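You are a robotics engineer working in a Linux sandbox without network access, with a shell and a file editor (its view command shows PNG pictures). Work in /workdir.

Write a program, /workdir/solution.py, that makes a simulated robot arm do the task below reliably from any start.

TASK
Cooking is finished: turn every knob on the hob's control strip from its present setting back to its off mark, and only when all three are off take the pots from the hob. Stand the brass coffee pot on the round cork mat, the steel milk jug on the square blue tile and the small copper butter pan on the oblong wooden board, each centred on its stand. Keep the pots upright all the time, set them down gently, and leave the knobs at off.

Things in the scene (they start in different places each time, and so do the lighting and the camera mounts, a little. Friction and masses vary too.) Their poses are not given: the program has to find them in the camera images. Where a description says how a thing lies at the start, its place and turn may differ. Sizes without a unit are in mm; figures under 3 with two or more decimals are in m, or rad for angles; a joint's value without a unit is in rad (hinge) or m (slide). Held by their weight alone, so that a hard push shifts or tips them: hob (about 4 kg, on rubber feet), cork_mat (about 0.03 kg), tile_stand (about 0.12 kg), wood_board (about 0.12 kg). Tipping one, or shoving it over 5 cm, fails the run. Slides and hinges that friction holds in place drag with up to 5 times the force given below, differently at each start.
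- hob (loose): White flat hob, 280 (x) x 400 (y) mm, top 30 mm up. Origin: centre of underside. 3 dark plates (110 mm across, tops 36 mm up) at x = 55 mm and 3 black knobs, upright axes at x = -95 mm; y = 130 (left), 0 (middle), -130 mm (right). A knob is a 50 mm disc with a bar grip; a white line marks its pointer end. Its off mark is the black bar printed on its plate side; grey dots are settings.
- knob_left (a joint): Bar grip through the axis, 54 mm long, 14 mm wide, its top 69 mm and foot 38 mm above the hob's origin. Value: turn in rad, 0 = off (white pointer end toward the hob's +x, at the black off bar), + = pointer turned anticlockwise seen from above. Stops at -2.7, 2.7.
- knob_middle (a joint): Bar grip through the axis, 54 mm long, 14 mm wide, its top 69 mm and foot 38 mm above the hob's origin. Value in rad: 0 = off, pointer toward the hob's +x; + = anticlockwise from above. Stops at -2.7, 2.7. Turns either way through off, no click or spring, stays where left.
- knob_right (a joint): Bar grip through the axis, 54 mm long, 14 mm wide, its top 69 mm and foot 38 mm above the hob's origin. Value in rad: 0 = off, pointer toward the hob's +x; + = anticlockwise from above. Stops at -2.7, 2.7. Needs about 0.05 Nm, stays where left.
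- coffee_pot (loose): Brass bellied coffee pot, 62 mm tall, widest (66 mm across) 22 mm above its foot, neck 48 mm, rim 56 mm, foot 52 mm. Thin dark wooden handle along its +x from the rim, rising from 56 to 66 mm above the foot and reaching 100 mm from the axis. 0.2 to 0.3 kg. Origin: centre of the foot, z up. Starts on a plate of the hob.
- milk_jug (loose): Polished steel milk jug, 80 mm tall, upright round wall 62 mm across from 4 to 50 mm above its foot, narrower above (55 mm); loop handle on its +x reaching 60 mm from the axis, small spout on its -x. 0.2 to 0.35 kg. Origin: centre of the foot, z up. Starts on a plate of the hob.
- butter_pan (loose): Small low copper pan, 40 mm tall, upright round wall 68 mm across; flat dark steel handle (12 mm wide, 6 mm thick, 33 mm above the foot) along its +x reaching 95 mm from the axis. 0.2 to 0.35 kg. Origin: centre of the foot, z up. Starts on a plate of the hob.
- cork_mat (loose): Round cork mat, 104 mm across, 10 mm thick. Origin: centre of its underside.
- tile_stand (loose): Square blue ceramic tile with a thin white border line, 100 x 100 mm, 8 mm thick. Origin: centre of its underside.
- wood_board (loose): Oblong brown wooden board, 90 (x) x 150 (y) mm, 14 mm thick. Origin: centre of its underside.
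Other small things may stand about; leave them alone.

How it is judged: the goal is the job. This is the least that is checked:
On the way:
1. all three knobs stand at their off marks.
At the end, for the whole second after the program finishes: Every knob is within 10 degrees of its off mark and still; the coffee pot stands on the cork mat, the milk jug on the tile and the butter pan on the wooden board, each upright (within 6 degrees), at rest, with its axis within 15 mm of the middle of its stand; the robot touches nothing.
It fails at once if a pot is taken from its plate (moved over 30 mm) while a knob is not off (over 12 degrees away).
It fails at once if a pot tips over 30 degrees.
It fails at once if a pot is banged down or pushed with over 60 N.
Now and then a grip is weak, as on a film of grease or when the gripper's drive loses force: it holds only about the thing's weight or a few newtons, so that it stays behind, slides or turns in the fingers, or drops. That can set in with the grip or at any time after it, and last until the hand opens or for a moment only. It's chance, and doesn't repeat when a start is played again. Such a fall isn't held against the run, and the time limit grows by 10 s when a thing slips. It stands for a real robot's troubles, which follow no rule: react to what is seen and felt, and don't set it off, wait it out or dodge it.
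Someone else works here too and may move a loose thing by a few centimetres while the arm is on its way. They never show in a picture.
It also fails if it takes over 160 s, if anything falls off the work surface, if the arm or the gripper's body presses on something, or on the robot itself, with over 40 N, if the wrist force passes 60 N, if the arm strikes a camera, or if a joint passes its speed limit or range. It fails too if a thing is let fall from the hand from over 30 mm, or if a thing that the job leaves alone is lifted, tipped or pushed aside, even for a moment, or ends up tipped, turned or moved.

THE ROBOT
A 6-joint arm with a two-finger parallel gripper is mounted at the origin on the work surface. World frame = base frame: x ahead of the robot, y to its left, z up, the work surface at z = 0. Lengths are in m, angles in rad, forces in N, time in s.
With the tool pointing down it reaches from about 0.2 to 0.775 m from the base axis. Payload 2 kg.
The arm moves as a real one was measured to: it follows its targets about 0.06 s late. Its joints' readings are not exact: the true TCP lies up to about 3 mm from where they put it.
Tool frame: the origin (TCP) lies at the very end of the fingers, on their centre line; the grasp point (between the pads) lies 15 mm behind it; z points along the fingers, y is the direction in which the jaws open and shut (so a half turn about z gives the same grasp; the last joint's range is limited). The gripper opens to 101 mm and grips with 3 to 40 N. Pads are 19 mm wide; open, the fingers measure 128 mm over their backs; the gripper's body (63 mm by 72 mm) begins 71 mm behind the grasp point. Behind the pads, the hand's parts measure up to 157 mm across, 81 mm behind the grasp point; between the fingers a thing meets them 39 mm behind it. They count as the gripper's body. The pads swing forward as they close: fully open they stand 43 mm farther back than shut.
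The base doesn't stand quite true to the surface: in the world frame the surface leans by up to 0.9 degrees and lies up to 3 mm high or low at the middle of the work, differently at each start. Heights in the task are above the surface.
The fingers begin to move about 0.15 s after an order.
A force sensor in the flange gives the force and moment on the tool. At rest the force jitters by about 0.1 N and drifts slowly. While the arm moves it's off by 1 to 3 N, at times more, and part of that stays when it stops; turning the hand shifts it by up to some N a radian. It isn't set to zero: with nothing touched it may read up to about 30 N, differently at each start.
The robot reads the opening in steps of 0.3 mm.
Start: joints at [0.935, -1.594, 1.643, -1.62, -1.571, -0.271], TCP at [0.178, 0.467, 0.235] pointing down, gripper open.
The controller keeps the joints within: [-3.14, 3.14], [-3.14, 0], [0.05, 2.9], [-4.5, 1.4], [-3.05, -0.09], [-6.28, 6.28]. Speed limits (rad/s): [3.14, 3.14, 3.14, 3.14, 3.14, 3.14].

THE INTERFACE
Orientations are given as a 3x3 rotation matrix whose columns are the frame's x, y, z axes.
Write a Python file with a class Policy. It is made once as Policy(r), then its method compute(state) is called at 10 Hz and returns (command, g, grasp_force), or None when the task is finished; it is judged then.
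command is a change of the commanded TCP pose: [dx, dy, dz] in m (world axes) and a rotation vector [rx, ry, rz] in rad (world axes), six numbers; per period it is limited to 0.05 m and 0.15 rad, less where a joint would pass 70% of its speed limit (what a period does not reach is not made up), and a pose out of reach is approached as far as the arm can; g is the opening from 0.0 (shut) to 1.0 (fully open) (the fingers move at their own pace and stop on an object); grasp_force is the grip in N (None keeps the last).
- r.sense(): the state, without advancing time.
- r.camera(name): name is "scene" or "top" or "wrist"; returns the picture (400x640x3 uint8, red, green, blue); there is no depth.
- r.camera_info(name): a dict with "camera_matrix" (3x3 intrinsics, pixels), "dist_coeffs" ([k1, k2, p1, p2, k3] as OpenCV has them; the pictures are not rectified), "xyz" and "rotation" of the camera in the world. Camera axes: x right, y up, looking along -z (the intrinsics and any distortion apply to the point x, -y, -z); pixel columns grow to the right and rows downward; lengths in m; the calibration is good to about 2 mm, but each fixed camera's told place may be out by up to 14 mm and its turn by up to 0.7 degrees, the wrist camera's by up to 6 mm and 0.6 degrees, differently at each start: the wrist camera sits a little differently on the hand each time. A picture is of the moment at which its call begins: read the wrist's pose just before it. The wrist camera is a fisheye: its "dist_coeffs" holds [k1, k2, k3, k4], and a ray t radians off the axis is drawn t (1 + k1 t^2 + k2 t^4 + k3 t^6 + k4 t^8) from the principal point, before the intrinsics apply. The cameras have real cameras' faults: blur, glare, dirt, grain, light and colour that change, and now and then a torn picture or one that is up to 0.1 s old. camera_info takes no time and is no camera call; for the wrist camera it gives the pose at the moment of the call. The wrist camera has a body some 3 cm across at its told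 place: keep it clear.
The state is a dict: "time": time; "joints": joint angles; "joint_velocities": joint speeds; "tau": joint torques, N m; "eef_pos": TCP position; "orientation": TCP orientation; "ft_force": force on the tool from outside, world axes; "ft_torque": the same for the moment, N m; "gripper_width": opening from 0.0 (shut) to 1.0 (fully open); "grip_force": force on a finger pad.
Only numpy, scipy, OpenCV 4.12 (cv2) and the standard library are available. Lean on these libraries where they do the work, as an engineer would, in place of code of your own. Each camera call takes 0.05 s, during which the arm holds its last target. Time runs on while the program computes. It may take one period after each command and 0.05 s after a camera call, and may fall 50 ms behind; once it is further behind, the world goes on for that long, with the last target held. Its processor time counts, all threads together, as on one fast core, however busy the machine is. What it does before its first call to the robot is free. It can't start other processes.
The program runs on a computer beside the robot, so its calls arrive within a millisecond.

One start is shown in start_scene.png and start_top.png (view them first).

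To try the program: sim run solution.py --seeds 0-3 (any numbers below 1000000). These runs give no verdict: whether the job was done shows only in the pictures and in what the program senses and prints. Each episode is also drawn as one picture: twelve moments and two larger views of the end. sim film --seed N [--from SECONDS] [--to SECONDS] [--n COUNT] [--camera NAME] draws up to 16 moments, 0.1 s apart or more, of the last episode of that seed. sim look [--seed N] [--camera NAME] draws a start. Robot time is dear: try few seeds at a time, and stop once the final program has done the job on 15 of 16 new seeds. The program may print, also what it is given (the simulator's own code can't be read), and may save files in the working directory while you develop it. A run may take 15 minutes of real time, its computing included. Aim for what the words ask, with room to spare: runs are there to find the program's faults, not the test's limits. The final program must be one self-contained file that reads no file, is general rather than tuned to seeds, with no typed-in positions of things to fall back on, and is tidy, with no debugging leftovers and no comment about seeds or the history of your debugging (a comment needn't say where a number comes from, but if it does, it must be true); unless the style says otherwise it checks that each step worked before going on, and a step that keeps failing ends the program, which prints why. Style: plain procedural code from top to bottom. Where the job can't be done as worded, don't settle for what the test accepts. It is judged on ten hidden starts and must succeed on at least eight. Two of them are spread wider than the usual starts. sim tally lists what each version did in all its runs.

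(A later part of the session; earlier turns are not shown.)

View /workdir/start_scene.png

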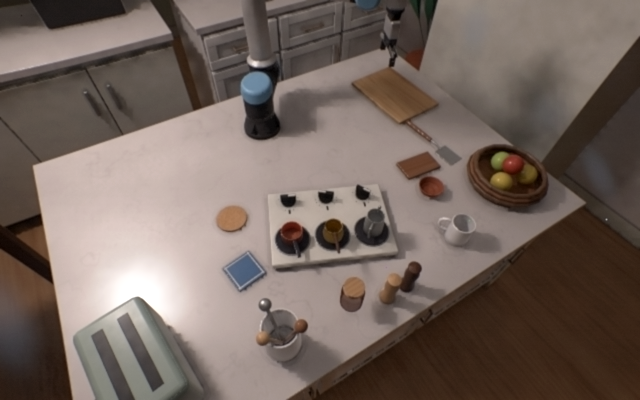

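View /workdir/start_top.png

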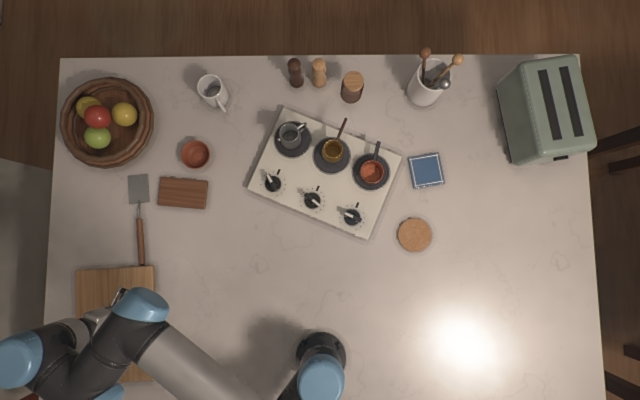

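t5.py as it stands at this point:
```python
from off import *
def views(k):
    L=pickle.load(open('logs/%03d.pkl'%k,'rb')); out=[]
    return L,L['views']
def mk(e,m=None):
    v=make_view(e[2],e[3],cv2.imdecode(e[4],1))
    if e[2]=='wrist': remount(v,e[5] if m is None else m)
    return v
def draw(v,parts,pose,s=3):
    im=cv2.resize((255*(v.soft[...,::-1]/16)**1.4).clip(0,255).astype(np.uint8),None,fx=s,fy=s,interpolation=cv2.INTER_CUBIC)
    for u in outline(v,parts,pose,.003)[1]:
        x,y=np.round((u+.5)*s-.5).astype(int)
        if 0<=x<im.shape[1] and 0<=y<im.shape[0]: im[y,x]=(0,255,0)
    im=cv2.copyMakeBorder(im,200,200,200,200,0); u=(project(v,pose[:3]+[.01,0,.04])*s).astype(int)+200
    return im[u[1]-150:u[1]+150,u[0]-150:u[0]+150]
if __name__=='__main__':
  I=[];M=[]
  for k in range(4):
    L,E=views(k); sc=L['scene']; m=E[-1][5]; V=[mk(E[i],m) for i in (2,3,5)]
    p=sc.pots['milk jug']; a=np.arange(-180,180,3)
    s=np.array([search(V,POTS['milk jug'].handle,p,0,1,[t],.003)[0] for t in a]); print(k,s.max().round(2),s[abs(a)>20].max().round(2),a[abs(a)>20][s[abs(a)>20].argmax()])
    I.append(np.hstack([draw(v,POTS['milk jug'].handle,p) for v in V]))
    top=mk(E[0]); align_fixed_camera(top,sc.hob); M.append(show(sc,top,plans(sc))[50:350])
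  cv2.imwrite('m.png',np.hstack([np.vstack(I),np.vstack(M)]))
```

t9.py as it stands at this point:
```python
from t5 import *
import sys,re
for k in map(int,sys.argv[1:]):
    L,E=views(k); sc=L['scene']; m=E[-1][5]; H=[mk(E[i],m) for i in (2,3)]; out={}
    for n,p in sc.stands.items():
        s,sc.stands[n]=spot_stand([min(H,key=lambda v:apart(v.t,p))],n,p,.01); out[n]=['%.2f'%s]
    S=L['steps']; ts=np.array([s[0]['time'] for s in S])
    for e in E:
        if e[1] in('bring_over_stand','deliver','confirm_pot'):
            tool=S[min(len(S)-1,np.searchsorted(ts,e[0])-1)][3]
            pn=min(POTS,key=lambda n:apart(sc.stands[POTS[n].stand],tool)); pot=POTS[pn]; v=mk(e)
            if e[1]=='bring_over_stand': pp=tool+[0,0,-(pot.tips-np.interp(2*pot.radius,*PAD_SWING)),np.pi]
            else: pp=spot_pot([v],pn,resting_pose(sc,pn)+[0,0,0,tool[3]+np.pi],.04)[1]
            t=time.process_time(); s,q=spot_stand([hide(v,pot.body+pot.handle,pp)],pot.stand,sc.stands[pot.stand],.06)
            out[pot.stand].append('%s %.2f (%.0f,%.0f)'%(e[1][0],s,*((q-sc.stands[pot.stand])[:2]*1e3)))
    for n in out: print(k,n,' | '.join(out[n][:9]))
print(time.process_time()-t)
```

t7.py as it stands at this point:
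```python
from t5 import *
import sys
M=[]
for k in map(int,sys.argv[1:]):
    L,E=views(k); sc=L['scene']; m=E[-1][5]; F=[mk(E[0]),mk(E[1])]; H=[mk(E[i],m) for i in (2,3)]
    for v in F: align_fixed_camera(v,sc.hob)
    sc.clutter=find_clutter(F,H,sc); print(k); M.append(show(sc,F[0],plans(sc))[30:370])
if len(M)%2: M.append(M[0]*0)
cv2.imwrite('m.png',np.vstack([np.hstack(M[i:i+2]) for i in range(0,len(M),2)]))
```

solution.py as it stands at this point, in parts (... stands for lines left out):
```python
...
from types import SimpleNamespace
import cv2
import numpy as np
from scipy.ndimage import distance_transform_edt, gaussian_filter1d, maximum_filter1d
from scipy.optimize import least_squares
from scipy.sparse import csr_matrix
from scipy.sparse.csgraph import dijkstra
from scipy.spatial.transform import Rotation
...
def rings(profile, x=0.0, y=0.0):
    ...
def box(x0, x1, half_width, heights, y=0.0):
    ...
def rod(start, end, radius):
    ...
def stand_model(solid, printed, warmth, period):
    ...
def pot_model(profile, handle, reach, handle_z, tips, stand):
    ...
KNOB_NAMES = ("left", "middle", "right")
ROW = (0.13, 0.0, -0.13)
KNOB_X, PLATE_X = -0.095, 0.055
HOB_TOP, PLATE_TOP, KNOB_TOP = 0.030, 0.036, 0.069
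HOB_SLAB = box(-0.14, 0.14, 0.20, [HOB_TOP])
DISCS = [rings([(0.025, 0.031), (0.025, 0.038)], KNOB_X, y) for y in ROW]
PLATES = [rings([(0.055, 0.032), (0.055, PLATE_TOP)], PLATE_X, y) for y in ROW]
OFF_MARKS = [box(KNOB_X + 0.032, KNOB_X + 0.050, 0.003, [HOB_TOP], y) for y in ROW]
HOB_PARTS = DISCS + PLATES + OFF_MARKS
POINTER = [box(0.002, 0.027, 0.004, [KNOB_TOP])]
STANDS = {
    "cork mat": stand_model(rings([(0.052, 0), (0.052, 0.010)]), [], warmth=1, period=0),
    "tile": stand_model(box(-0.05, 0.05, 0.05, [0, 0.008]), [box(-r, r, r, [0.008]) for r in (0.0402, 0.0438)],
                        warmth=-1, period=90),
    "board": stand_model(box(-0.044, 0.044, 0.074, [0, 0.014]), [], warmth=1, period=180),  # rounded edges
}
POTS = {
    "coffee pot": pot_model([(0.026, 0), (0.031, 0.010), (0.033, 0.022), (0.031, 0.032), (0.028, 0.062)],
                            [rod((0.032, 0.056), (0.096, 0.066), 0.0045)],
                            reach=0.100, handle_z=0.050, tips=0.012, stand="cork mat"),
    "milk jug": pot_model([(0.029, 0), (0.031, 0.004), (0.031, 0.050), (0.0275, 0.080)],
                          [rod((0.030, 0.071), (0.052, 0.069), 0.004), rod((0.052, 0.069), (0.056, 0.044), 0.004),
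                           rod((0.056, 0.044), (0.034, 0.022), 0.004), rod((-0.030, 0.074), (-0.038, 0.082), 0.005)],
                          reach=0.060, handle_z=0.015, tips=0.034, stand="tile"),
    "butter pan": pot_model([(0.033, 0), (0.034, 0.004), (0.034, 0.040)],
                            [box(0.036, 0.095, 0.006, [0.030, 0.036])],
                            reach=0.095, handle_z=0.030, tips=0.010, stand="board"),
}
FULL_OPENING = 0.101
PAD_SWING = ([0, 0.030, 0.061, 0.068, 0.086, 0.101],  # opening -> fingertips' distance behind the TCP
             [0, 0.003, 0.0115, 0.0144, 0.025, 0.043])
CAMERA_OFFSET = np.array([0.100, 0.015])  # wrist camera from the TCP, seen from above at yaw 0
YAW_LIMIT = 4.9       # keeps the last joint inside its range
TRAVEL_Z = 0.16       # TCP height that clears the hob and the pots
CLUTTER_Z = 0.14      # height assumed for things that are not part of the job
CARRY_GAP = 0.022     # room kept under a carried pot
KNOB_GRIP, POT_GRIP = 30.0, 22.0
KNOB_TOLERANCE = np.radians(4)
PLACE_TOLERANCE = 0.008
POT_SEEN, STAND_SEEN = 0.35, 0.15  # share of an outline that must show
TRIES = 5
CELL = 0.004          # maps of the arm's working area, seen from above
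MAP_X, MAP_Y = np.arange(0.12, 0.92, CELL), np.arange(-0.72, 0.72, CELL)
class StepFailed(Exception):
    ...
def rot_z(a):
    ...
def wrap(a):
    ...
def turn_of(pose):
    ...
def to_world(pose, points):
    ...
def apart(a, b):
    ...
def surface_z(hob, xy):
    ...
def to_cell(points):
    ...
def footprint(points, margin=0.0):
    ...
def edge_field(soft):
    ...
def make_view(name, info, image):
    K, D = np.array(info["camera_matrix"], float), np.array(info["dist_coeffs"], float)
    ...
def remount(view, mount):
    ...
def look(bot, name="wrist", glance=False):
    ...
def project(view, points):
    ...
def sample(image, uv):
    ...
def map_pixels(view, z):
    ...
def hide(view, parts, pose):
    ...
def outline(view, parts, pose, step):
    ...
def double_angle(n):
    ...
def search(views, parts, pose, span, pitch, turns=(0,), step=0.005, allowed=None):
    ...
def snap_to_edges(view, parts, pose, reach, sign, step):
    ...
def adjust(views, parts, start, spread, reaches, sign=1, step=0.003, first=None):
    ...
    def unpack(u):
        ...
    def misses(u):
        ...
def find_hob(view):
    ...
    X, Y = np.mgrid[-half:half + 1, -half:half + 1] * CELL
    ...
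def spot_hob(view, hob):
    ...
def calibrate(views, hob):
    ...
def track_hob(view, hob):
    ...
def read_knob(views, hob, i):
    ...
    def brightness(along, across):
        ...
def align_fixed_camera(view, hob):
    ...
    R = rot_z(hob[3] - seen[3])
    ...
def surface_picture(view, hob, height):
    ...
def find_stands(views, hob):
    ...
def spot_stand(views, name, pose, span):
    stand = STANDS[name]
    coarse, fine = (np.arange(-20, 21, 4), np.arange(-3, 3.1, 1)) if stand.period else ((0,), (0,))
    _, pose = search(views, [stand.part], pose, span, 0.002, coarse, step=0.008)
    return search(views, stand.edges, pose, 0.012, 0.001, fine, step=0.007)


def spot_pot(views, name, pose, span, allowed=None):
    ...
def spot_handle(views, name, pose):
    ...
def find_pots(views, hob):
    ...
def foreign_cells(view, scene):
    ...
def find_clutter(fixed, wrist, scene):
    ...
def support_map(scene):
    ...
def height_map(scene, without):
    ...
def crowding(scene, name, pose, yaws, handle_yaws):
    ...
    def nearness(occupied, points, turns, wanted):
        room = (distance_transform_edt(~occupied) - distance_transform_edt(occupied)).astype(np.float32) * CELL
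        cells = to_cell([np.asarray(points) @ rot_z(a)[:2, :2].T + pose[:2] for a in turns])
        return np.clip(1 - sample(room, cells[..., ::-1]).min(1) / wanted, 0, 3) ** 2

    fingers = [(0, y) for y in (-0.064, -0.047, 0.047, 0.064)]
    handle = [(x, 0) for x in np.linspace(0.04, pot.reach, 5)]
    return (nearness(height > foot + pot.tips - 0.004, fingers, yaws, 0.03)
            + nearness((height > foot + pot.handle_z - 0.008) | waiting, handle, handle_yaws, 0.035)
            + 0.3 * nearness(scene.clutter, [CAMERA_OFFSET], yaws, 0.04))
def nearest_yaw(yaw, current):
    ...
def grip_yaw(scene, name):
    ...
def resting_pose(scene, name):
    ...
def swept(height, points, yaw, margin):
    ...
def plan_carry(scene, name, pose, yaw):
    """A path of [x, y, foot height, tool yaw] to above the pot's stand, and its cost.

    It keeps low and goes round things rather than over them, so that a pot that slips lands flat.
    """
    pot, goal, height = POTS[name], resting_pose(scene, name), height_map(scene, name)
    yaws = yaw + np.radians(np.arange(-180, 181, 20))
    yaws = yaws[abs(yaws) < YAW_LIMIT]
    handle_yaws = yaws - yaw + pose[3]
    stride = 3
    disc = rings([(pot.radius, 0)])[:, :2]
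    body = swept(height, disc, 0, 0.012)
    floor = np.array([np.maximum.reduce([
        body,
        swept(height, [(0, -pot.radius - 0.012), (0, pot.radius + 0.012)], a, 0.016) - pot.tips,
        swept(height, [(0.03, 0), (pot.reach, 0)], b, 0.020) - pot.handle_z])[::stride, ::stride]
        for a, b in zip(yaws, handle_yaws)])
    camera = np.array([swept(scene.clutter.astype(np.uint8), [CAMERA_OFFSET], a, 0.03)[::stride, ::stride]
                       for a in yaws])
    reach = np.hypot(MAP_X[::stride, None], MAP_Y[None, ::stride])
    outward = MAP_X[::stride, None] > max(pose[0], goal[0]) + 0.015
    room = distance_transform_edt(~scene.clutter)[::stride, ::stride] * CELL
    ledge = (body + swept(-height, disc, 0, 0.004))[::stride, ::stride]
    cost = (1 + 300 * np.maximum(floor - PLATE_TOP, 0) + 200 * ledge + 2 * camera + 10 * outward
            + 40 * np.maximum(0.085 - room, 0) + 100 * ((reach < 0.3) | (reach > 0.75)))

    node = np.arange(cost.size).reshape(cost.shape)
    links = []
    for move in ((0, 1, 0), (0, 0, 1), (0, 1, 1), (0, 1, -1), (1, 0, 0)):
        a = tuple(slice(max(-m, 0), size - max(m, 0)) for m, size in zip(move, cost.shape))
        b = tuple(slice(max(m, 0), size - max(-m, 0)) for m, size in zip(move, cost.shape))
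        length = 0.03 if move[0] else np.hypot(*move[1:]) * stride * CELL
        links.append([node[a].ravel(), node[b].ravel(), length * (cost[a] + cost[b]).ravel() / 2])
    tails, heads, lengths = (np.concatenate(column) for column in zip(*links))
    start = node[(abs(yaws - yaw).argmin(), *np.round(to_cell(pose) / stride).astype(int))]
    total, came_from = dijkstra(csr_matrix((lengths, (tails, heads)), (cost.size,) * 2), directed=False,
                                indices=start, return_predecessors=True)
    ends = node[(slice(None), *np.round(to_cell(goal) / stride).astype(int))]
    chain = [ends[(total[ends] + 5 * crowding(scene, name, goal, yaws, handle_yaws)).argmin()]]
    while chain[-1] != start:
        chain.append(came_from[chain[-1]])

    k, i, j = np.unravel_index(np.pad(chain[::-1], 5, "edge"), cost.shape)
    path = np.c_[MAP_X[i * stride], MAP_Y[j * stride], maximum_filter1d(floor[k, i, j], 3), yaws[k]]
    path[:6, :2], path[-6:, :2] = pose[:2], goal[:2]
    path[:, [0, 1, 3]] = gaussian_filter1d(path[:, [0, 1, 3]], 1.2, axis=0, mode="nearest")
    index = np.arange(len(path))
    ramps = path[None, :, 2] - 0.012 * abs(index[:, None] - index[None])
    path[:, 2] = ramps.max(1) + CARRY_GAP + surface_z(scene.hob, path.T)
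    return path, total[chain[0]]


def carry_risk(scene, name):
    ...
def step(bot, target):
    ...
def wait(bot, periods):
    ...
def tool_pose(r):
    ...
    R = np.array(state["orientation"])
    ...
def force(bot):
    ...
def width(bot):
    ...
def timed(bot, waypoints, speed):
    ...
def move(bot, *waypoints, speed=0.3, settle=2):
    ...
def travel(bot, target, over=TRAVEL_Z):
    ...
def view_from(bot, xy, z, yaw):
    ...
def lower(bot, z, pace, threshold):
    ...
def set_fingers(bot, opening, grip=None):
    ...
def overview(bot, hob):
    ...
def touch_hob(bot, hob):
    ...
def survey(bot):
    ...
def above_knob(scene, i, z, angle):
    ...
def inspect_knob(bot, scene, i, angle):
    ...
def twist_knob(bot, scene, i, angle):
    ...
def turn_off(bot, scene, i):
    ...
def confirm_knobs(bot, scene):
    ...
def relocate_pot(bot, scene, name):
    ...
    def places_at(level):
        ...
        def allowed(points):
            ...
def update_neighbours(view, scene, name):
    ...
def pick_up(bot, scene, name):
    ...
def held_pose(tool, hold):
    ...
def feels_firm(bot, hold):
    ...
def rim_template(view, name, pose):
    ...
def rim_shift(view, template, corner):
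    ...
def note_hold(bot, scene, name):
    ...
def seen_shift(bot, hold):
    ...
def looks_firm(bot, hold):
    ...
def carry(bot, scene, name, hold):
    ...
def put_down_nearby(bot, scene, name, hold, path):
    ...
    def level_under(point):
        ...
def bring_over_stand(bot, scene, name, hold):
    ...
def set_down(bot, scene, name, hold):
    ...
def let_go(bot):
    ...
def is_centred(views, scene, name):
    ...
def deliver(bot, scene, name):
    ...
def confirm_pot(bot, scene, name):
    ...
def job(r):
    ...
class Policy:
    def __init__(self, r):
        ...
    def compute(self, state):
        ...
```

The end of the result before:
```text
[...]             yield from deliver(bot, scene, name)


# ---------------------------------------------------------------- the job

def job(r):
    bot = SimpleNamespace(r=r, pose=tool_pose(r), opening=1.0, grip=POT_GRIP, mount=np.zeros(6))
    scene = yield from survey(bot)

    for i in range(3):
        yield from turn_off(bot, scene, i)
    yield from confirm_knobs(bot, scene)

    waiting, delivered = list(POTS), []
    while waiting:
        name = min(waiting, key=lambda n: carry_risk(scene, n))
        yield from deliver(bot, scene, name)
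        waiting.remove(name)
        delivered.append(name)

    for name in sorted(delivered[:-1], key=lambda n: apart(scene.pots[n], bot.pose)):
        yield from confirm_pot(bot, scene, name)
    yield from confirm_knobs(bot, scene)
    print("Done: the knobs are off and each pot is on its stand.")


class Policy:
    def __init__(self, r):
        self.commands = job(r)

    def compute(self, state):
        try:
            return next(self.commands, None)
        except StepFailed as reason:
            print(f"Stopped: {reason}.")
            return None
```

```bash
cd /workdir; sim run solution.py --seeds 200-207
```

```text
seed 200: ran (94.59 s, 5.39 s of it while the program computed)
  peaks (forces smoothed over 0.04 s; joint_speed as a share of its limit): {'wrist_N': 13.56, 'joint_speed': 0.49}
  printed:
    The knobs are off: -0.6, 0.4, -1.0 degrees.
    The butter pan stands 2.5 mm from the middle of the board.
    The milk jug stands 3.5 mm from the middle of the tile.
    The coffee pot stands 2.1 mm from the middle of the cork mat.
    The butter pan stands 2.5 mm from the middle of the board.
    The milk jug stands 3.5 mm from the middle of the tile.
    The knobs are off: -0.9, 0.4, -0.6 degrees.
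    Done: the knobs are off and each pot is on its stand.
seed 201: ran (91.22 s, 5.22 s of it while the program computed)
  peaks (forces smoothed over 0.04 s; joint_speed as a share of its limit): {'wrist_N': 12.01, 'joint_speed': 0.48}
  printed:
    The knobs are off: -1.6, 0.2, -1.3 degrees.
    The coffee pot stands 1.5 mm from the middle of the cork mat.
    The butter pan stands 0.5 mm from the middle of the board.
    The milk jug stands 1.6 mm from the middle of the tile.
    The coffee pot stands 1.0 mm from the middle of the cork mat.
    The butter pan stands 0.0 mm from the middle of the board.
    The knobs are off: -1.4, -0.4, -1.1 degrees.
    Done: the knobs are off and each pot is on its stand.
seed 202: ran (97.69 s, 5.99 s of it while the program computed)
  peaks (forces smoothed over 0.04 s; joint_speed as a share of its limit): {'wrist_N': 10.86, 'joint_speed': 0.51}
  printed:
    The knobs are off: -0.5, -0.9, 1.1 degrees.
    The milk jug stands 1.1 mm from the middle of the tile.
    The butter pan stands 0.5 mm from the middle of the board.
    The coffee pot stands 2.1 mm from the middle of the cork mat.
    The milk jug stands 1.1 mm from the middle of the tile.
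    The butter pan stands 3.4 mm from the middle of the board.
    The knobs are off: -0.1, -1.4, 1.1 degrees.
    Done: the knobs are off and each pot is on its stand.
seed 203: ran (98.62 s, 5.92 s of it while the program computed)
  peaks (forces smoothed over 0.04 s; joint_speed as a share of its limit): {'wrist_N': 10.37, 'joint_speed': 0.52}; upsets: ['cork_mat was moved 23 mm at 46.7 s']
  printed:
    The knobs are off: -0.2, 1.0, 1.7 degrees.
    The coffee pot stands 2.1 mm from the middle of the cork mat.
    The grip on the butter pan gave way.
    Looking for the butter pan again.
    The butter pan stands 0.7 mm from the middle of the board.
    The milk jug stands 0.7 mm from the middle of the tile.
    The coffee pot stands 2.5 mm from the middle of the cork mat.
    The butter pan stands 5.1 mm from the middle of the board.
    The knobs are off: -0.3, 0.9, 1.9 degrees.
    Done: the knobs are off and each pot is on its stand.
seed 204: ran (93.98 s, 5.08 s of it while the program computed)
  peaks (forces smoothed over 0.04 s; joint_speed as a share of its limit): {'wrist_N': 21.71, 'joint_speed': 0.52}
  printed:
    The knobs are off: 0.1, 1.0, 1.0 degrees.
    The coffee pot stands 1.0 mm from the middle of the cork mat.
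    The butter pan stands 2.1 mm from the middle of the board.
    The milk jug stands 1.4 mm from the middle of the tile.
    The butter pan stands 1.8 mm from the middle of the board.
    The coffee pot stands 1.1 mm from the middle of the cork mat.
    The knobs are off: 0.1, 1.4, 1.3 degrees.
    Done: the knobs are off and each pot is on its stand.
seed 205: ran (103.76 s, 5.81 s of it while the program computed)
  peaks (forces smoothed over 0.04 s; joint_speed as a share of its limit): {'wrist_N': 13.79, 'joint_speed': 0.56}; upsets: ['cork_mat was moved 21 mm at 19.9 s']
  printed:
    The knobs are off: 0.4, -1.1, 0.2 degrees.
    The butter pan stands 1.1 mm from the middle of the board.
    The milk jug stands 1.1 mm from the middle of the tile.
    The coffee pot stands 0.5 mm from the middle of the cork mat.
    The butter pan stands 1.8 mm from the middle of the board.
    The milk jug stands 1.1 mm from the middle of the tile.
    The knobs are off: 0.7, -1.2, 0.4 degrees.
    Done: the knobs are off and each pot is on its stand.
seed 206: ran (95.36 s, 5.56 s of it while the program computed)
  peaks (forces smoothed over 0.04 s; joint_speed as a share of its limit): {'wrist_N': 12.55, 'joint_speed': 0.49}; upsets: ['cork_mat was moved 22 mm at 21.1 s']
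  printed:
    The knobs are off: 0.3, 0.3, -0.1 degrees.
    The butter pan stands 3.2 mm from the middle of the board.
    The coffee pot stands 1.1 mm from the middle of the cork mat.
    The milk jug stands 1.6 mm from the middle of the tile.
    The coffee pot stands 2.1 mm from the middle of the cork mat.
    The butter pan stands 4.1 mm from the middle of the board.
    The knobs are off: 0.3, 0.1, -0.0 degrees.
    Done: the knobs are off and each pot is on its stand.
seed 207: ran (104.8 s, 6.0 s of it while the program computed)
  peaks (forces smoothed over 0.04 s; joint_speed as a share of its limit): {'wrist_N': 18.44, 'joint_speed': 0.51}; upsets: ['cork_mat was moved 16 mm at 34.3 s']
  printed:
    The knobs are off: -1.5, 0.1, 0.2 degrees.
    The milk jug stands 0.5 mm from the middle of the tile.
    The butter pan stands 5.2 mm from the middle of the board.
    The coffee pot stands 1.5 mm from the middle of the cork mat.
    The milk jug stands 0.7 mm from the middle of the tile.
    The butter pan stands 7.0 mm from the middle of the board.
    The knobs are off: -1.3, -0.9, 0.4 degrees.
    Done: the knobs are off and each pot is on its stand.
seed 200 drawn, picture: /workdir/pics/film_24_200.png
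seed 201 drawn, picture: /workdir/pics/film_24_201.png
seed 202 drawn, picture: /workdir/pics/film_24_202.png
seed 203 drawn, picture: /workdir/pics/film_24_203.png
seed 204 drawn, picture: /workdir/pics/film_24_204.png
seed 205 drawn, picture: /workdir/pics/film_24_205.png
seed 206 drawn, picture: /workdir/pics/film_24_206.png
seed 207 drawn, picture: /workdir/pics/film_24_207.png
8 run
```

```bash
cd /workdir; python3 - <<'E'
import cv2,numpy as np
I=[cv2.resize(cv2.imread('pics/film_24_%d.png'%s)[675+60:675+330,680:1140],None,fx=2,fy=2,interpolation=cv2.INTER_CUBIC) for s in range(200,208)]
cv2.imwrite('m.png',np.vstack([np.hstack(I[i:i+2]) for i in range(0,8,2)]))
E
export OMP_NUM_THREADS=1 OPENBLAS_NUM_THREADS=1
cat > t12.py <<'E'
from t5 import *
import sys
def tinted(v,name,pose):
    st=STANDS[name]; w=-st.warmth*20*(v.soft[...,0]-v.soft[...,2])/(v.soft[...,0]+v.soft[...,2]+1)
    u=SimpleNamespace(**{**vars(v),'soft':np.dstack([w]*3)})
    return adjust([u],[st.part],pose,[.004,.004,0,.05 if st.period else 0],(5,3))
for k in (0,1,2,3,4,5,6,7,8,10,11):
    L,E=views(k); sc=L['scene']; m=E[-1][5]; H=[mk(E[i],m) for i in (2,3)]; out={}
    for n,p in sc.stands.items():
        h=min(H,key=lambda v:apart(v.t,p)); s,q=spot_stand([h],n,p,.01); sc.stands[n]=tinted(h,n,q)[0]; out[n]=['(%.0f,%.0f)'%tuple((q-sc.stands[n])[:2]*1e3)]
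    S=L['steps']; ts=np.array([s[0]['time'] for s in S])
    for e in E:
        if e[1] in('bring_over_stand','deliver','confirm_pot'):
            tool=S[min(len(S)-1,np.searchsorted(ts,e[0])-1)][3]
            pn=min(POTS,key=lambda n:apart(sc.stands[POTS[n].stand],tool)); pot=POTS[pn]; v=mk(e)
            if e[1]=='bring_over_stand': pp=tool+[0,0,-(pot.tips-np.interp(2*pot.radius,*PAD_SWING)),np.pi]
            else: pp=spot_pot([v],pn,resting_pose(sc,pn)+[0,0,0,tool[3]+np.pi],.04)[1]
            hv=hide(v,pot.body+pot.handle,pp); s,q=spot_stand([hv],pot.stand,sc.stands[pot.stand],.06); q2,miss=tinted(hv,pot.stand,q)
            out[pot.stand].append('%s (%.0f,%.0f)>(%.1f,%.1f) %.1f'%(e[1][0],*((q-sc.stands[pot.stand])[:2]*1e3),*((q2-sc.stands[pot.stand])[:2]*1e3),miss))
    for n in out: print(n,k,' | '.join(out[n][:5]))
E
python3 t12.py | sort
```

View /workdir/m.png

```text
board 0 (1,0) | b (-3,0)>(0.7,0.1) 0.2 | d (-1,0)>(-0.1,0.2) 0.3
board 1 (-0,0) | b (-5,0)>(0.3,1.0) 0.3 | d (-1,0)>(-1.0,0.3) 0.3
board 10 (1,0) | b (-2,-1)>(-0.7,-1.6) 0.1 | d (-3,-1)>(-1.9,-1.3) 0.2
board 11 (-1,-2) | b (-5,0)>(-0.6,0.8) 0.2 | d (-2,-1)>(-1.5,-0.0) 0.2 | c (-2,1)>(-2.4,1.2) 0.0
board 2 (0,-2) | b (-1,-1)>(0.8,-0.9) 0.4 | d (0,-1)>(-0.1,-1.0) 0.2
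board 3 (1,0) | b (-1,-1)>(-0.3,-1.1) 0.5 | d (-2,-1)>(-1.1,-1.4) 0.2
board 4 (-1,0) | b (-2,2)>(-1.8,2.5) 0.2 | d (-2,2)>(-1.6,0.8) 0.2
board 5 (1,-0) | b (0,0)>(-1.1,-0.4) 0.3 | d (-3,0)>(-2.1,-0.4) 0.2
board 6 (1,0) | b (-2,-1)>(-0.9,-1.0) 0.1 | d (-3,-1)>(-2.1,-0.7) 0.2 | c (-3,-3)>(-1.9,-2.8) 0.2
board 7 (0,-1) | b (-3,1)>(-1.8,1.0) 0.2 | d (-3,0)>(-2.0,0.1) 0.2
board 8 (-1,-2) | b (-2,0)>(-0.8,0.5) 0.2 | d (-2,-1)>(-1.7,-0.3) 0.1 | c (-2,0)>(-2.2,0.9) 0.2
cork mat 0 (-1,1) | b (-2,1)>(-1.1,0.7) 0.2 | d (-3,1)>(-1.5,0.3) 0.2
cork mat 1 (-0,1) | b (-1,1)>(-1.3,1.1) 0.3 | d (-3,-1)>(-1.8,0.1) 0.3
cork mat 10 (-3,1)
cork mat 11 (-2,-2) | b (-18,-36)>(-17.4,-35.7) 0.3 | d (-20,-37)>(-18.6,-36.0) 0.2 | c (-20,-35)>(-18.9,-35.9) 0.3
cork mat 2 (1,-1) | b (0,-2)>(0.7,-1.7) 0.3 | d (-2,-1)>(-0.2,-1.6) 0.4
cork mat 3 (0,0) | b (-2,1)>(-1.9,1.3) 0.2 | d (-3,1)>(-2.4,1.2) 0.3
cork mat 4 (0,-1) | b (0,-1)>(0.0,-0.8) 0.2 | d (-3,-2)>(-1.0,-1.3) 0.3 | c (-1,-3)>(-0.8,-1.3) 0.3
cork mat 5 (1,-2) | b (-25,8)>(-24.0,7.8) 0.4 | b (-25,8)>(-23.5,7.1) 0.4 | d (-27,10)>(-24.5,7.3) 0.2 | c (-27,8)>(-24.8,7.3) 0.2
cork mat 6 (-3,1) | b (-2,-17)>(-1.6,-16.9) 0.2 | b (-2,-17)>(-1.4,-17.0) 0.3 | d (-3,-19)>(-1.8,-17.9) 0.2
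cork mat 7 (-2,-1) | b (-2,1)>(-1.6,1.3) 0.2 | d (-3,0)>(-1.7,0.6) 0.2 | c (-3,0)>(-1.8,0.4) 0.2
cork mat 8 (-2,-2) | b (-1,-1)>(-0.0,-1.4) 0.4 | d (-3,1)>(-0.8,-0.3) 0.2 | c (-3,0)>(-0.9,-0.4) 0.3
tile 0 (0,1) | b (0,1)>(1.3,0.7) 0.2 | d (0,1)>(0.7,0.5) 0.2
tile 1 (0,0) | b (-1,-1)>(-0.9,-0.1) 0.3 | d (-1,-1)>(-0.8,-0.5) 0.4
tile 10 (-1,-0) | b (-2,0)>(-0.7,0.3) 0.3 | d (-2,0)>(-1.0,-0.5) 0.5
tile 11 (3,-0) | b (0,0)>(0.0,-0.3) 0.4 | d (-2,0)>(-0.8,0.2) 0.2
tile 2 (0,-1) | b (-2,0)>(-1.4,0.2) 0.3 | d (-1,0)>(-1.7,-0.4) 0.3
tile 3 (1,0) | b (-1,0)>(0.2,-0.7) 0.1 | d (-5,0)>(-0.4,-0.7) 0.2
tile 4 (-0,0) | b (-1,0)>(0.6,-0.1) 0.3 | d (-1,0)>(-0.2,-0.0) 0.3 | b (-1,0)>(0.8,-0.2) 0.3 | b (0,0)>(0.7,-0.1) 0.3
tile 5 (0,-1) | b (-1,0)>(-0.8,1.0) 0.3 | d (-1,0)>(-0.4,0.2) 0.2 | c (-5,0)>(-0.7,-0.4) 0.3
tile 6 (-1,-0) | b (-2,0)>(-0.8,-0.2) 0.3 | d (-2,1)>(-1.5,0.3) 0.3 | b (-2,0)>(-0.6,-0.5) 0.3 | d (-2,0)>(-1.3,0.0) 0.4
tile 7 (-0,1) | b (0,0)>(0.2,0.9) 0.4 | d (0,-1)>(-0.3,0.4) 0.4 | c (-1,-1)>(-0.5,-0.7) 0.2
tile 8 (3,-0) | b (-1,0)>(0.1,0.5) 0.2 | d (-2,0)>(-0.9,0.2) 0.3
```

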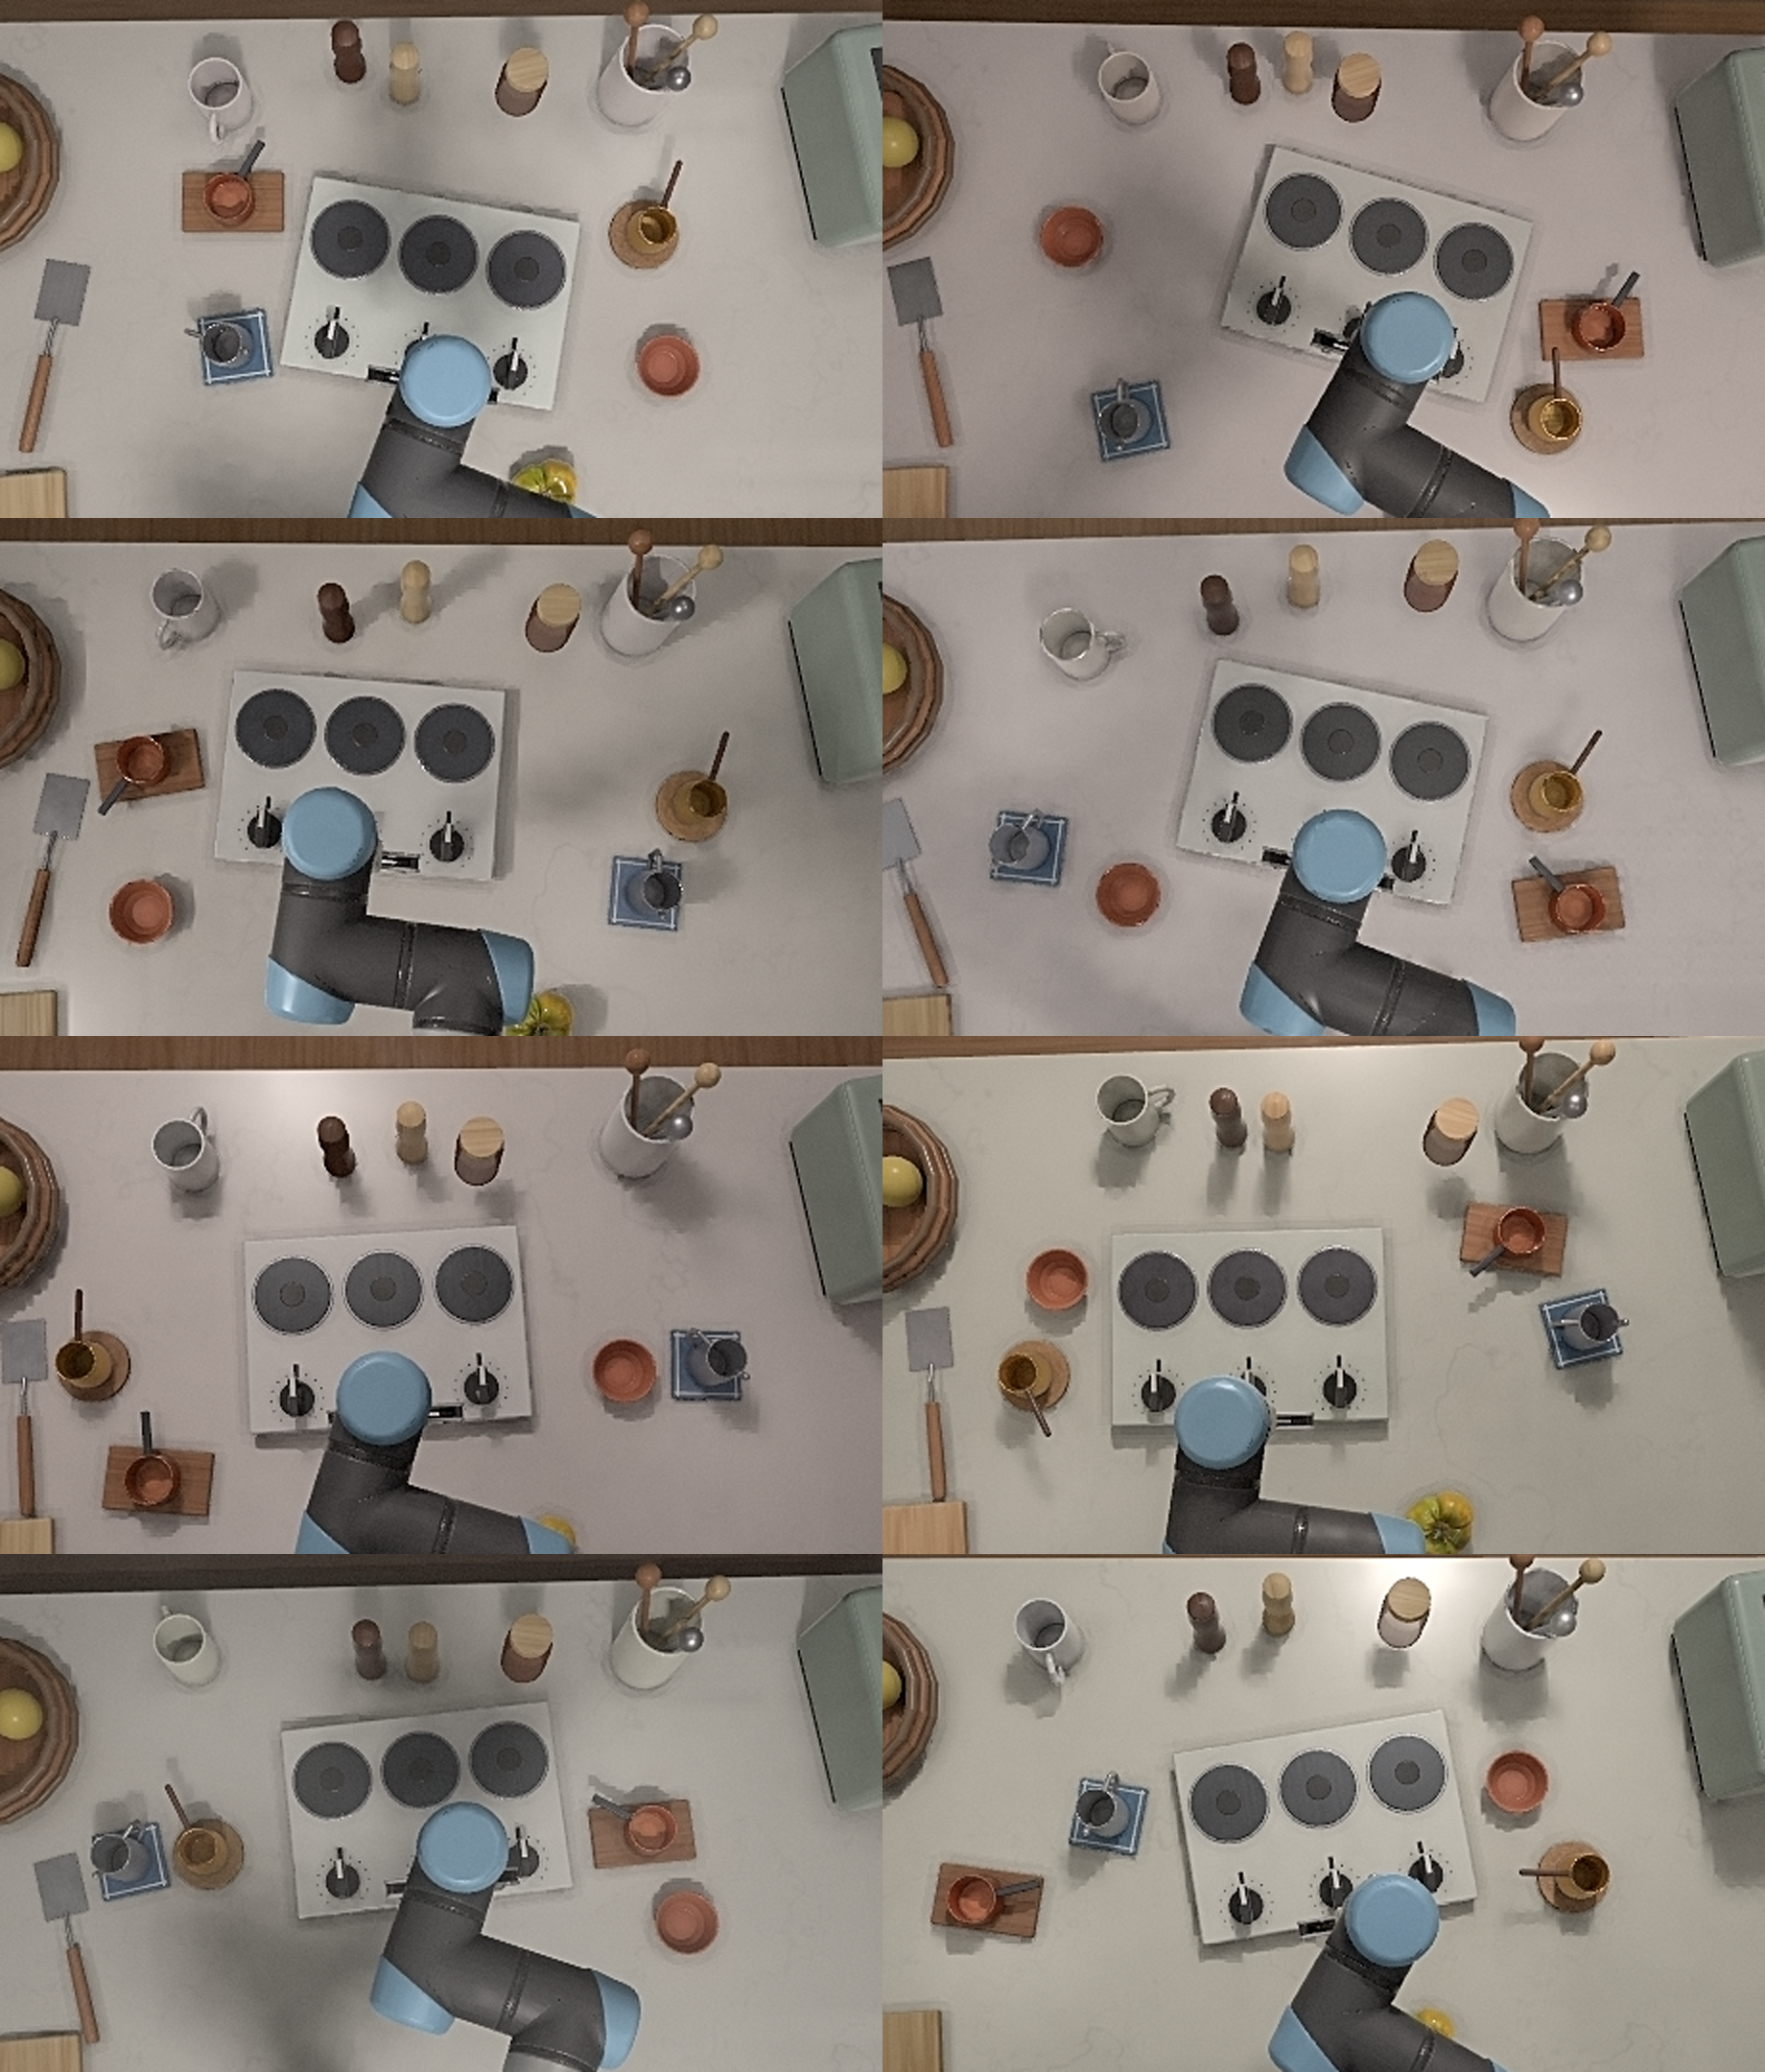

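```bash
cd /workdir; export OMP_NUM_THREADS=1 OPENBLAS_NUM_THREADS=1; python3 - <<'E'
s=open('solution.py').read()
def rep(a,b):
    global s
    assert a in s,a
    s=s.replace(a,b)
rep('''    return search(views, stand.edges, pose, 0.012, 0.001, fine, step=0.007)
''','''    score, pose = search(views, stand.edges, pose, 0.012, 0.001, fine, step=0.007)
    tints = []  # the last fit goes by colour, in which wood grain and shadows hardly show
    for view in views:
        red, blue = view.soft[..., 0], view.soft[..., 2]
        tint = 20 * stand.warmth * (red - blue) / (red + blue + 1)
        tints.append(SimpleNamespace(**{**vars(view), "soft": np.dstack([tint] * 3)}))
    fitted, miss = adjust(tints, [stand.part], pose, [0.004, 0.004, 0, 0.05 if stand.period else 0], (5, 3), sign=-1)
    return score, fitted if miss < 1.0 and apart(fitted, pose) < 0.008 else pose
''')
rep('''    coarse, fine = (np.arange(-20, 21, 4), np.arange(-3, 3.1, 1))''','''    coarse, fine = (np.arange(-20, 21, 4), np.arange(-2, 3, 2))''')
rep("+ 0.3 * nearness(scene.clutter, [CAMERA_OFFSET], yaws, 0.04))","+ nearness(scene.clutter, [CAMERA_OFFSET], yaws, 0.05))")
rep("200 * ledge + 2 * camera","200 * ledge + 5 * camera")
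open('solution.py','w').write(s)
E
python3 t9.py 0 1 3 5 6 7 8 11; python3 t7.py 0 1 2 3 4 5 6 7 8 | paste - - - -
```

View /workdir/m.png

```text
0 cork mat 0.76 | b 0.46 (-1,1) | d 0.58 (-1,0)
0 tile 0.74 | b 0.44 (1,1) | d 0.50 (1,1)
0 board 0.81 | b 0.42 (1,0) | d 0.66 (-0,0)
1 cork mat 0.75 | b 0.37 (-1,1) | d 0.51 (-2,0)
1 tile 0.73 | b 0.39 (-1,-0) | d 0.46 (-1,-1)
1 board 0.70 | b 0.38 (0,1) | d 0.53 (-1,0)
3 cork mat 0.80 | b 0.40 (-2,1) | d 0.55 (-2,1)
3 tile 0.77 | b 0.43 (0,-1) | d 0.43 (-0,-1)
3 board 0.82 | b 0.44 (-0,-1) | d 0.66 (-1,-1)
5 cork mat 0.70 | b 0.45 (-24,8) | b 0.36 (-24,7) | d 0.48 (-25,7) | c 0.49 (-25,7)
5 tile 0.71 | b 0.44 (-1,1) | d 0.52 (-0,0) | c 0.39 (-1,-0)
5 board 0.73 | b 0.44 (-1,-0) | d 0.59 (-2,-0)
6 cork mat 0.74 | b 0.43 (-2,-17) | b 0.38 (-1,-17) | d 0.53 (-2,-18)
6 tile 0.71 | b 0.39 (-1,-0) | d 0.51 (-1,0) | b 0.39 (-1,-0) | d 0.51 (-1,0) | c 0.44 (-1,-1)
6 board 0.76 | b 0.42 (-1,-1) | d 0.60 (-2,-1) | c 0.56 (-2,-3)
7 cork mat 0.73 | b 0.43 (-2,1) | d 0.56 (-2,1) | c 0.55 (-2,0)
7 tile 0.74 | b 0.46 (0,1) | d 0.52 (-0,0) | c 0.53 (-1,-1)
7 board 0.77 | b 0.44 (-2,1) | d 0.61 (-2,0)
8 cork mat 0.78 | b 0.34 (-0,-1) | d 0.45 (-1,-0) | c 0.48 (-1,-0)
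8 tile 0.50 | b 0.37 (0,0) | d 0.45 (-1,0)
8 board 0.75 | b 0.44 (-1,1) | d 0.61 (-2,-0) | c 0.59 (-2,1)
11 cork mat 0.77 | b 0.35 (-17,-36) | d 0.45 (-19,-36) | c 0.37 (-19,-36)
11 tile 0.50 | b 0.35 (0,-0) | d 0.42 (-1,0)
11 board 0.74 | b 0.41 (-1,1) | d 0.61 (-2,-0) | c 0.59 (-2,1)
0.2723690430000012
0	milk jug 1.19 46 0.057 -180	coffee pot 2.49 75 0.058 -180	butter pan 1.49 48 0.058 180
1	coffee pot 1.21 37 0.058 -180	milk jug 2.53 48 0.094 -180	butter pan 1.61 53 0.06 -180
2	milk jug 1.04 31 0.058 -180	coffee pot 1.13 43 0.06 -180	butter pan 1.26 43 0.06 -180
3	coffee pot 1.29 51 0.058 -180	milk jug 2.05 77 0.06 -180	butter pan 1.45 47 0.059 -180
4	milk jug 0.95 30 0.058 180	coffee pot 1.13 33 0.059 -180	butter pan 1.63 52 0.13 -180
5	milk jug 2.25 46 0.091 -180	coffee pot 2.3 51 0.089 -180	butter pan 1.72 59 0.058 -180
6	milk jug 2.7 50 0.09 -180	butter pan 2.85 73 0.079 -180	coffee pot 1.63 53 0.058 180
7	coffee pot 0.97 29 0.056 -180	milk jug 2.0 84 0.057 -180	butter pan 1.64 51 0.059 -180
8	coffee pot 0.8 24 0.057 -180	butter pan 1.1 30 0.058 -180	milk jug 1.4 44 0.057 -180
```

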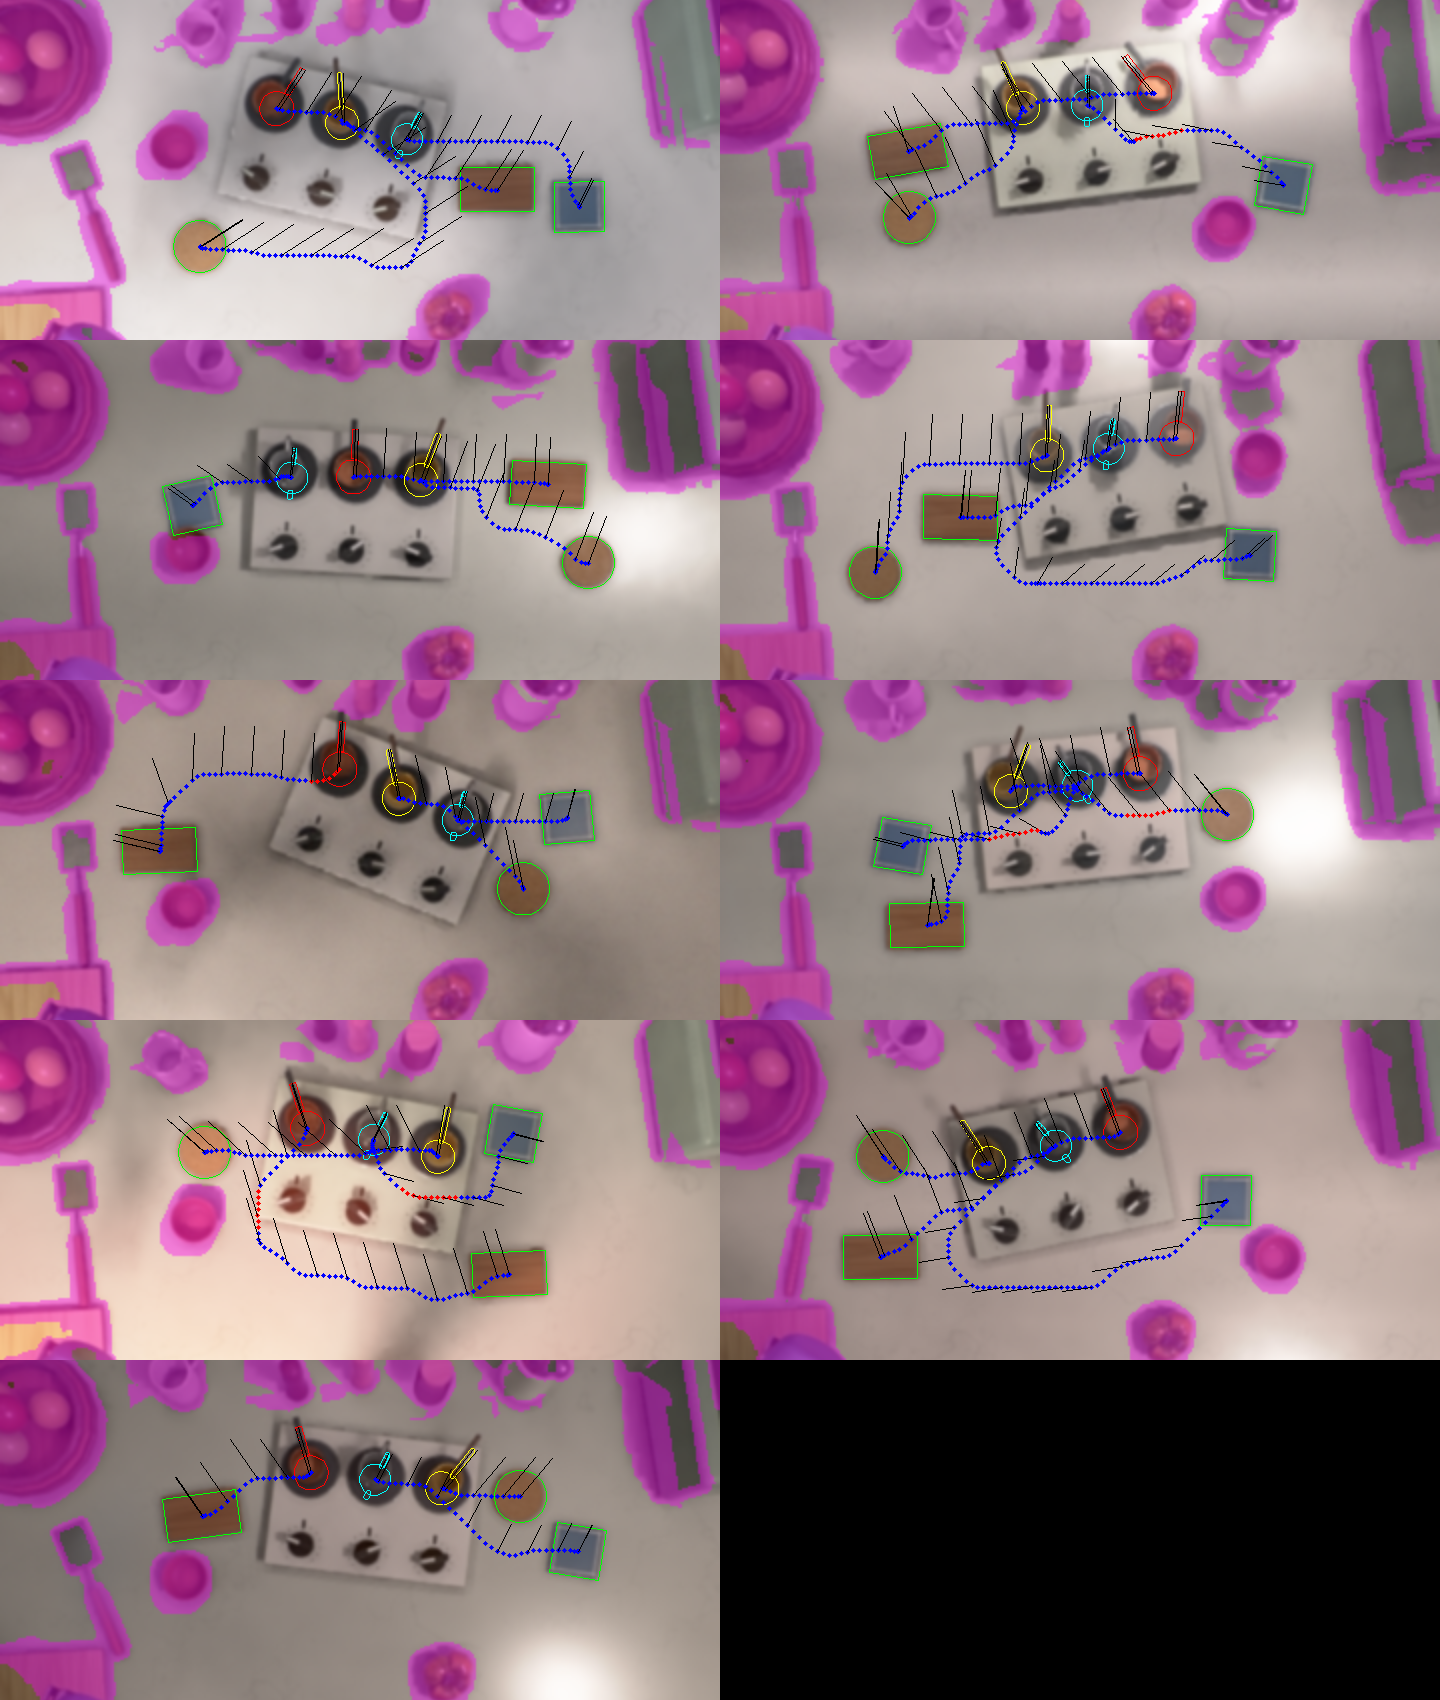

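```bash
cd /workdir; sim run solution.py --seeds 300-307 | grep -v drawn
```

```text
seed 300: ran (93.18 s, 5.73 s of it while the program computed)
  peaks (forces smoothed over 0.04 s; joint_speed as a share of its limit): {'wrist_N': 13.62, 'joint_speed': 0.52}; upsets: ['cork_mat was moved 15 mm at 21.3 s']
  printed:
    The knobs are off: -0.3, -1.6, -0.6 degrees.
    The butter pan stands 0.7 mm from the middle of the board.
    The coffee pot stands 1.2 mm from the middle of the cork mat.
    The milk jug stands 0.5 mm from the middle of the tile.
    The coffee pot stands 1.1 mm from the middle of the cork mat.
    The butter pan stands 1.1 mm from the middle of the board.
    The knobs are off: -0.5, -1.8, -0.8 degrees.
    Done: the knobs are off and each pot is on its stand.
seed 301: ran (101.14 s, 5.54 s of it while the program computed)
  peaks (forces smoothed over 0.04 s; joint_speed as a share of its limit): {'wrist_N': 15.25, 'joint_speed': 0.5}; upsets: ['cork_mat was moved 23 mm at 12.9 s']
  printed:
    The knobs are off: -0.8, -0.9, 0.9 degrees.
    The butter pan stands 0.4 mm from the middle of the board.
    The coffee pot stands 0.3 mm from the middle of the cork mat.
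    The milk jug stands 1.0 mm from the middle of the tile.
    The butter pan stands 0.8 mm from the middle of the board.
    The coffee pot stands 0.9 mm from the middle of the cork mat.
    The knobs are off: -0.9, -0.9, 0.7 degrees.
    Done: the knobs are off and each pot is on its stand.
seed 302: ran (91.45 s, 5.5 s of it while the program computed)
  peaks (forces smoothed over 0.04 s; joint_speed as a share of its limit): {'wrist_N': 18.89, 'joint_speed': 0.5}; upsets: ['cork_mat was moved 35 mm at 19.5 s']
  printed:
    The knobs are off: 1.3, 1.1, -0.8 degrees.
    The butter pan stands 1.6 mm from the middle of the board.
    The coffee pot stands 0.7 mm from the middle of the cork mat.
    The milk jug stands 1.9 mm from the middle of the tile.
    The coffee pot stands 0.9 mm from the middle of the cork mat.
    The butter pan stands 0.5 mm from the middle of the board.
    The knobs are off: 1.4, 1.3, -0.8 degrees.
    Done: the knobs are off and each pot is on its stand.
seed 303: ran (100.62 s, 5.22 s of it while the program computed)
  peaks (forces smoothed over 0.04 s; joint_speed as a share of its limit): {'wrist_N': 11.3, 'joint_speed': 0.51}
  printed:
    The knobs are off: -0.3, -0.5, 0.5 degrees.
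    The coffee pot stands 0.8 mm from the middle of the cork mat.
    The butter pan stands 1.8 mm from the middle of the board.
    The milk jug stands 1.7 mm from the middle of the tile.
    The coffee pot stands 0.6 mm from the middle of the cork mat.
    The butter pan stands 2.2 mm from the middle of the board.
    The knobs are off: -0.4, -0.9, 0.8 degrees.
    Done: the knobs are off and each pot is on its stand.
seed 304: ran (92.79 s, 5.39 s of it while the program computed)
  peaks (forces smoothed over 0.04 s; joint_speed as a share of its limit): {'wrist_N': 12.47, 'joint_speed': 0.54}
  printed:
    The knobs are off: -0.6, -0.5, 1.1 degrees.
    The milk jug stands 0.3 mm from the middle of the tile.
    The coffee pot stands 0.2 mm from the middle of the cork mat.
    The butter pan stands 1.2 mm from the middle of the board.
    The coffee pot stands 0.7 mm from the middle of the cork mat.
    The milk jug stands 0.8 mm from the middle of the tile.
    The knobs are off: -0.4, -0.4, 1.0 degrees.
    Done: the knobs are off and each pot is on its stand.
seed 305: ran (89.01 s, 5.71 s of it while the program computed)
  peaks (forces smoothed over 0.04 s; joint_speed as a share of its limit): {'wrist_N': 9.5, 'joint_speed': 0.52}; upsets: ['cork_mat was moved 32 mm at 1.6 s']
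  printed:
    The knobs are off: -2.3, -0.4, 0.8 degrees.
    The butter pan stands 2.1 mm from the middle of the board.
    The milk jug stands 1.3 mm from the middle of the tile.
    Stopped: the cork mat is not to be seen under the coffee pot.
seed 306: ran (58.35 s, 4.0 s of it while the program computed)
  peaks (forces smoothed over 0.04 s; joint_speed as a share of its limit): {'wrist_N': 31.27, 'joint_speed': 0.56}; upsets: ['cork_mat was moved 31 mm at 1.2 s']
  printed:
    The knobs are off: -0.2, 1.0, -0.6 degrees.
    Stopped: the cork mat is not to be seen under the coffee pot.
seed 307: ran (94.44 s, 5.54 s of it while the program computed)
  peaks (forces smoothed over 0.04 s; joint_speed as a share of its limit): {'wrist_N': 17.3, 'joint_speed': 0.53}
  printed:
    The knobs are off: -1.4, -1.9, 0.6 degrees.
    The butter pan stands 0.9 mm from the middle of the board.
    The milk jug stands 1.6 mm from the middle of the tile.
    The coffee pot stands 0.8 mm from the middle of the cork mat.
    The butter pan stands 0.8 mm from the middle of the board.
    The milk jug stands 1.8 mm from the middle of the tile.
    The knobs are off: -1.5, -2.1, 0.8 degrees.
    Done: the knobs are off and each pot is on its stand.
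8 run
```

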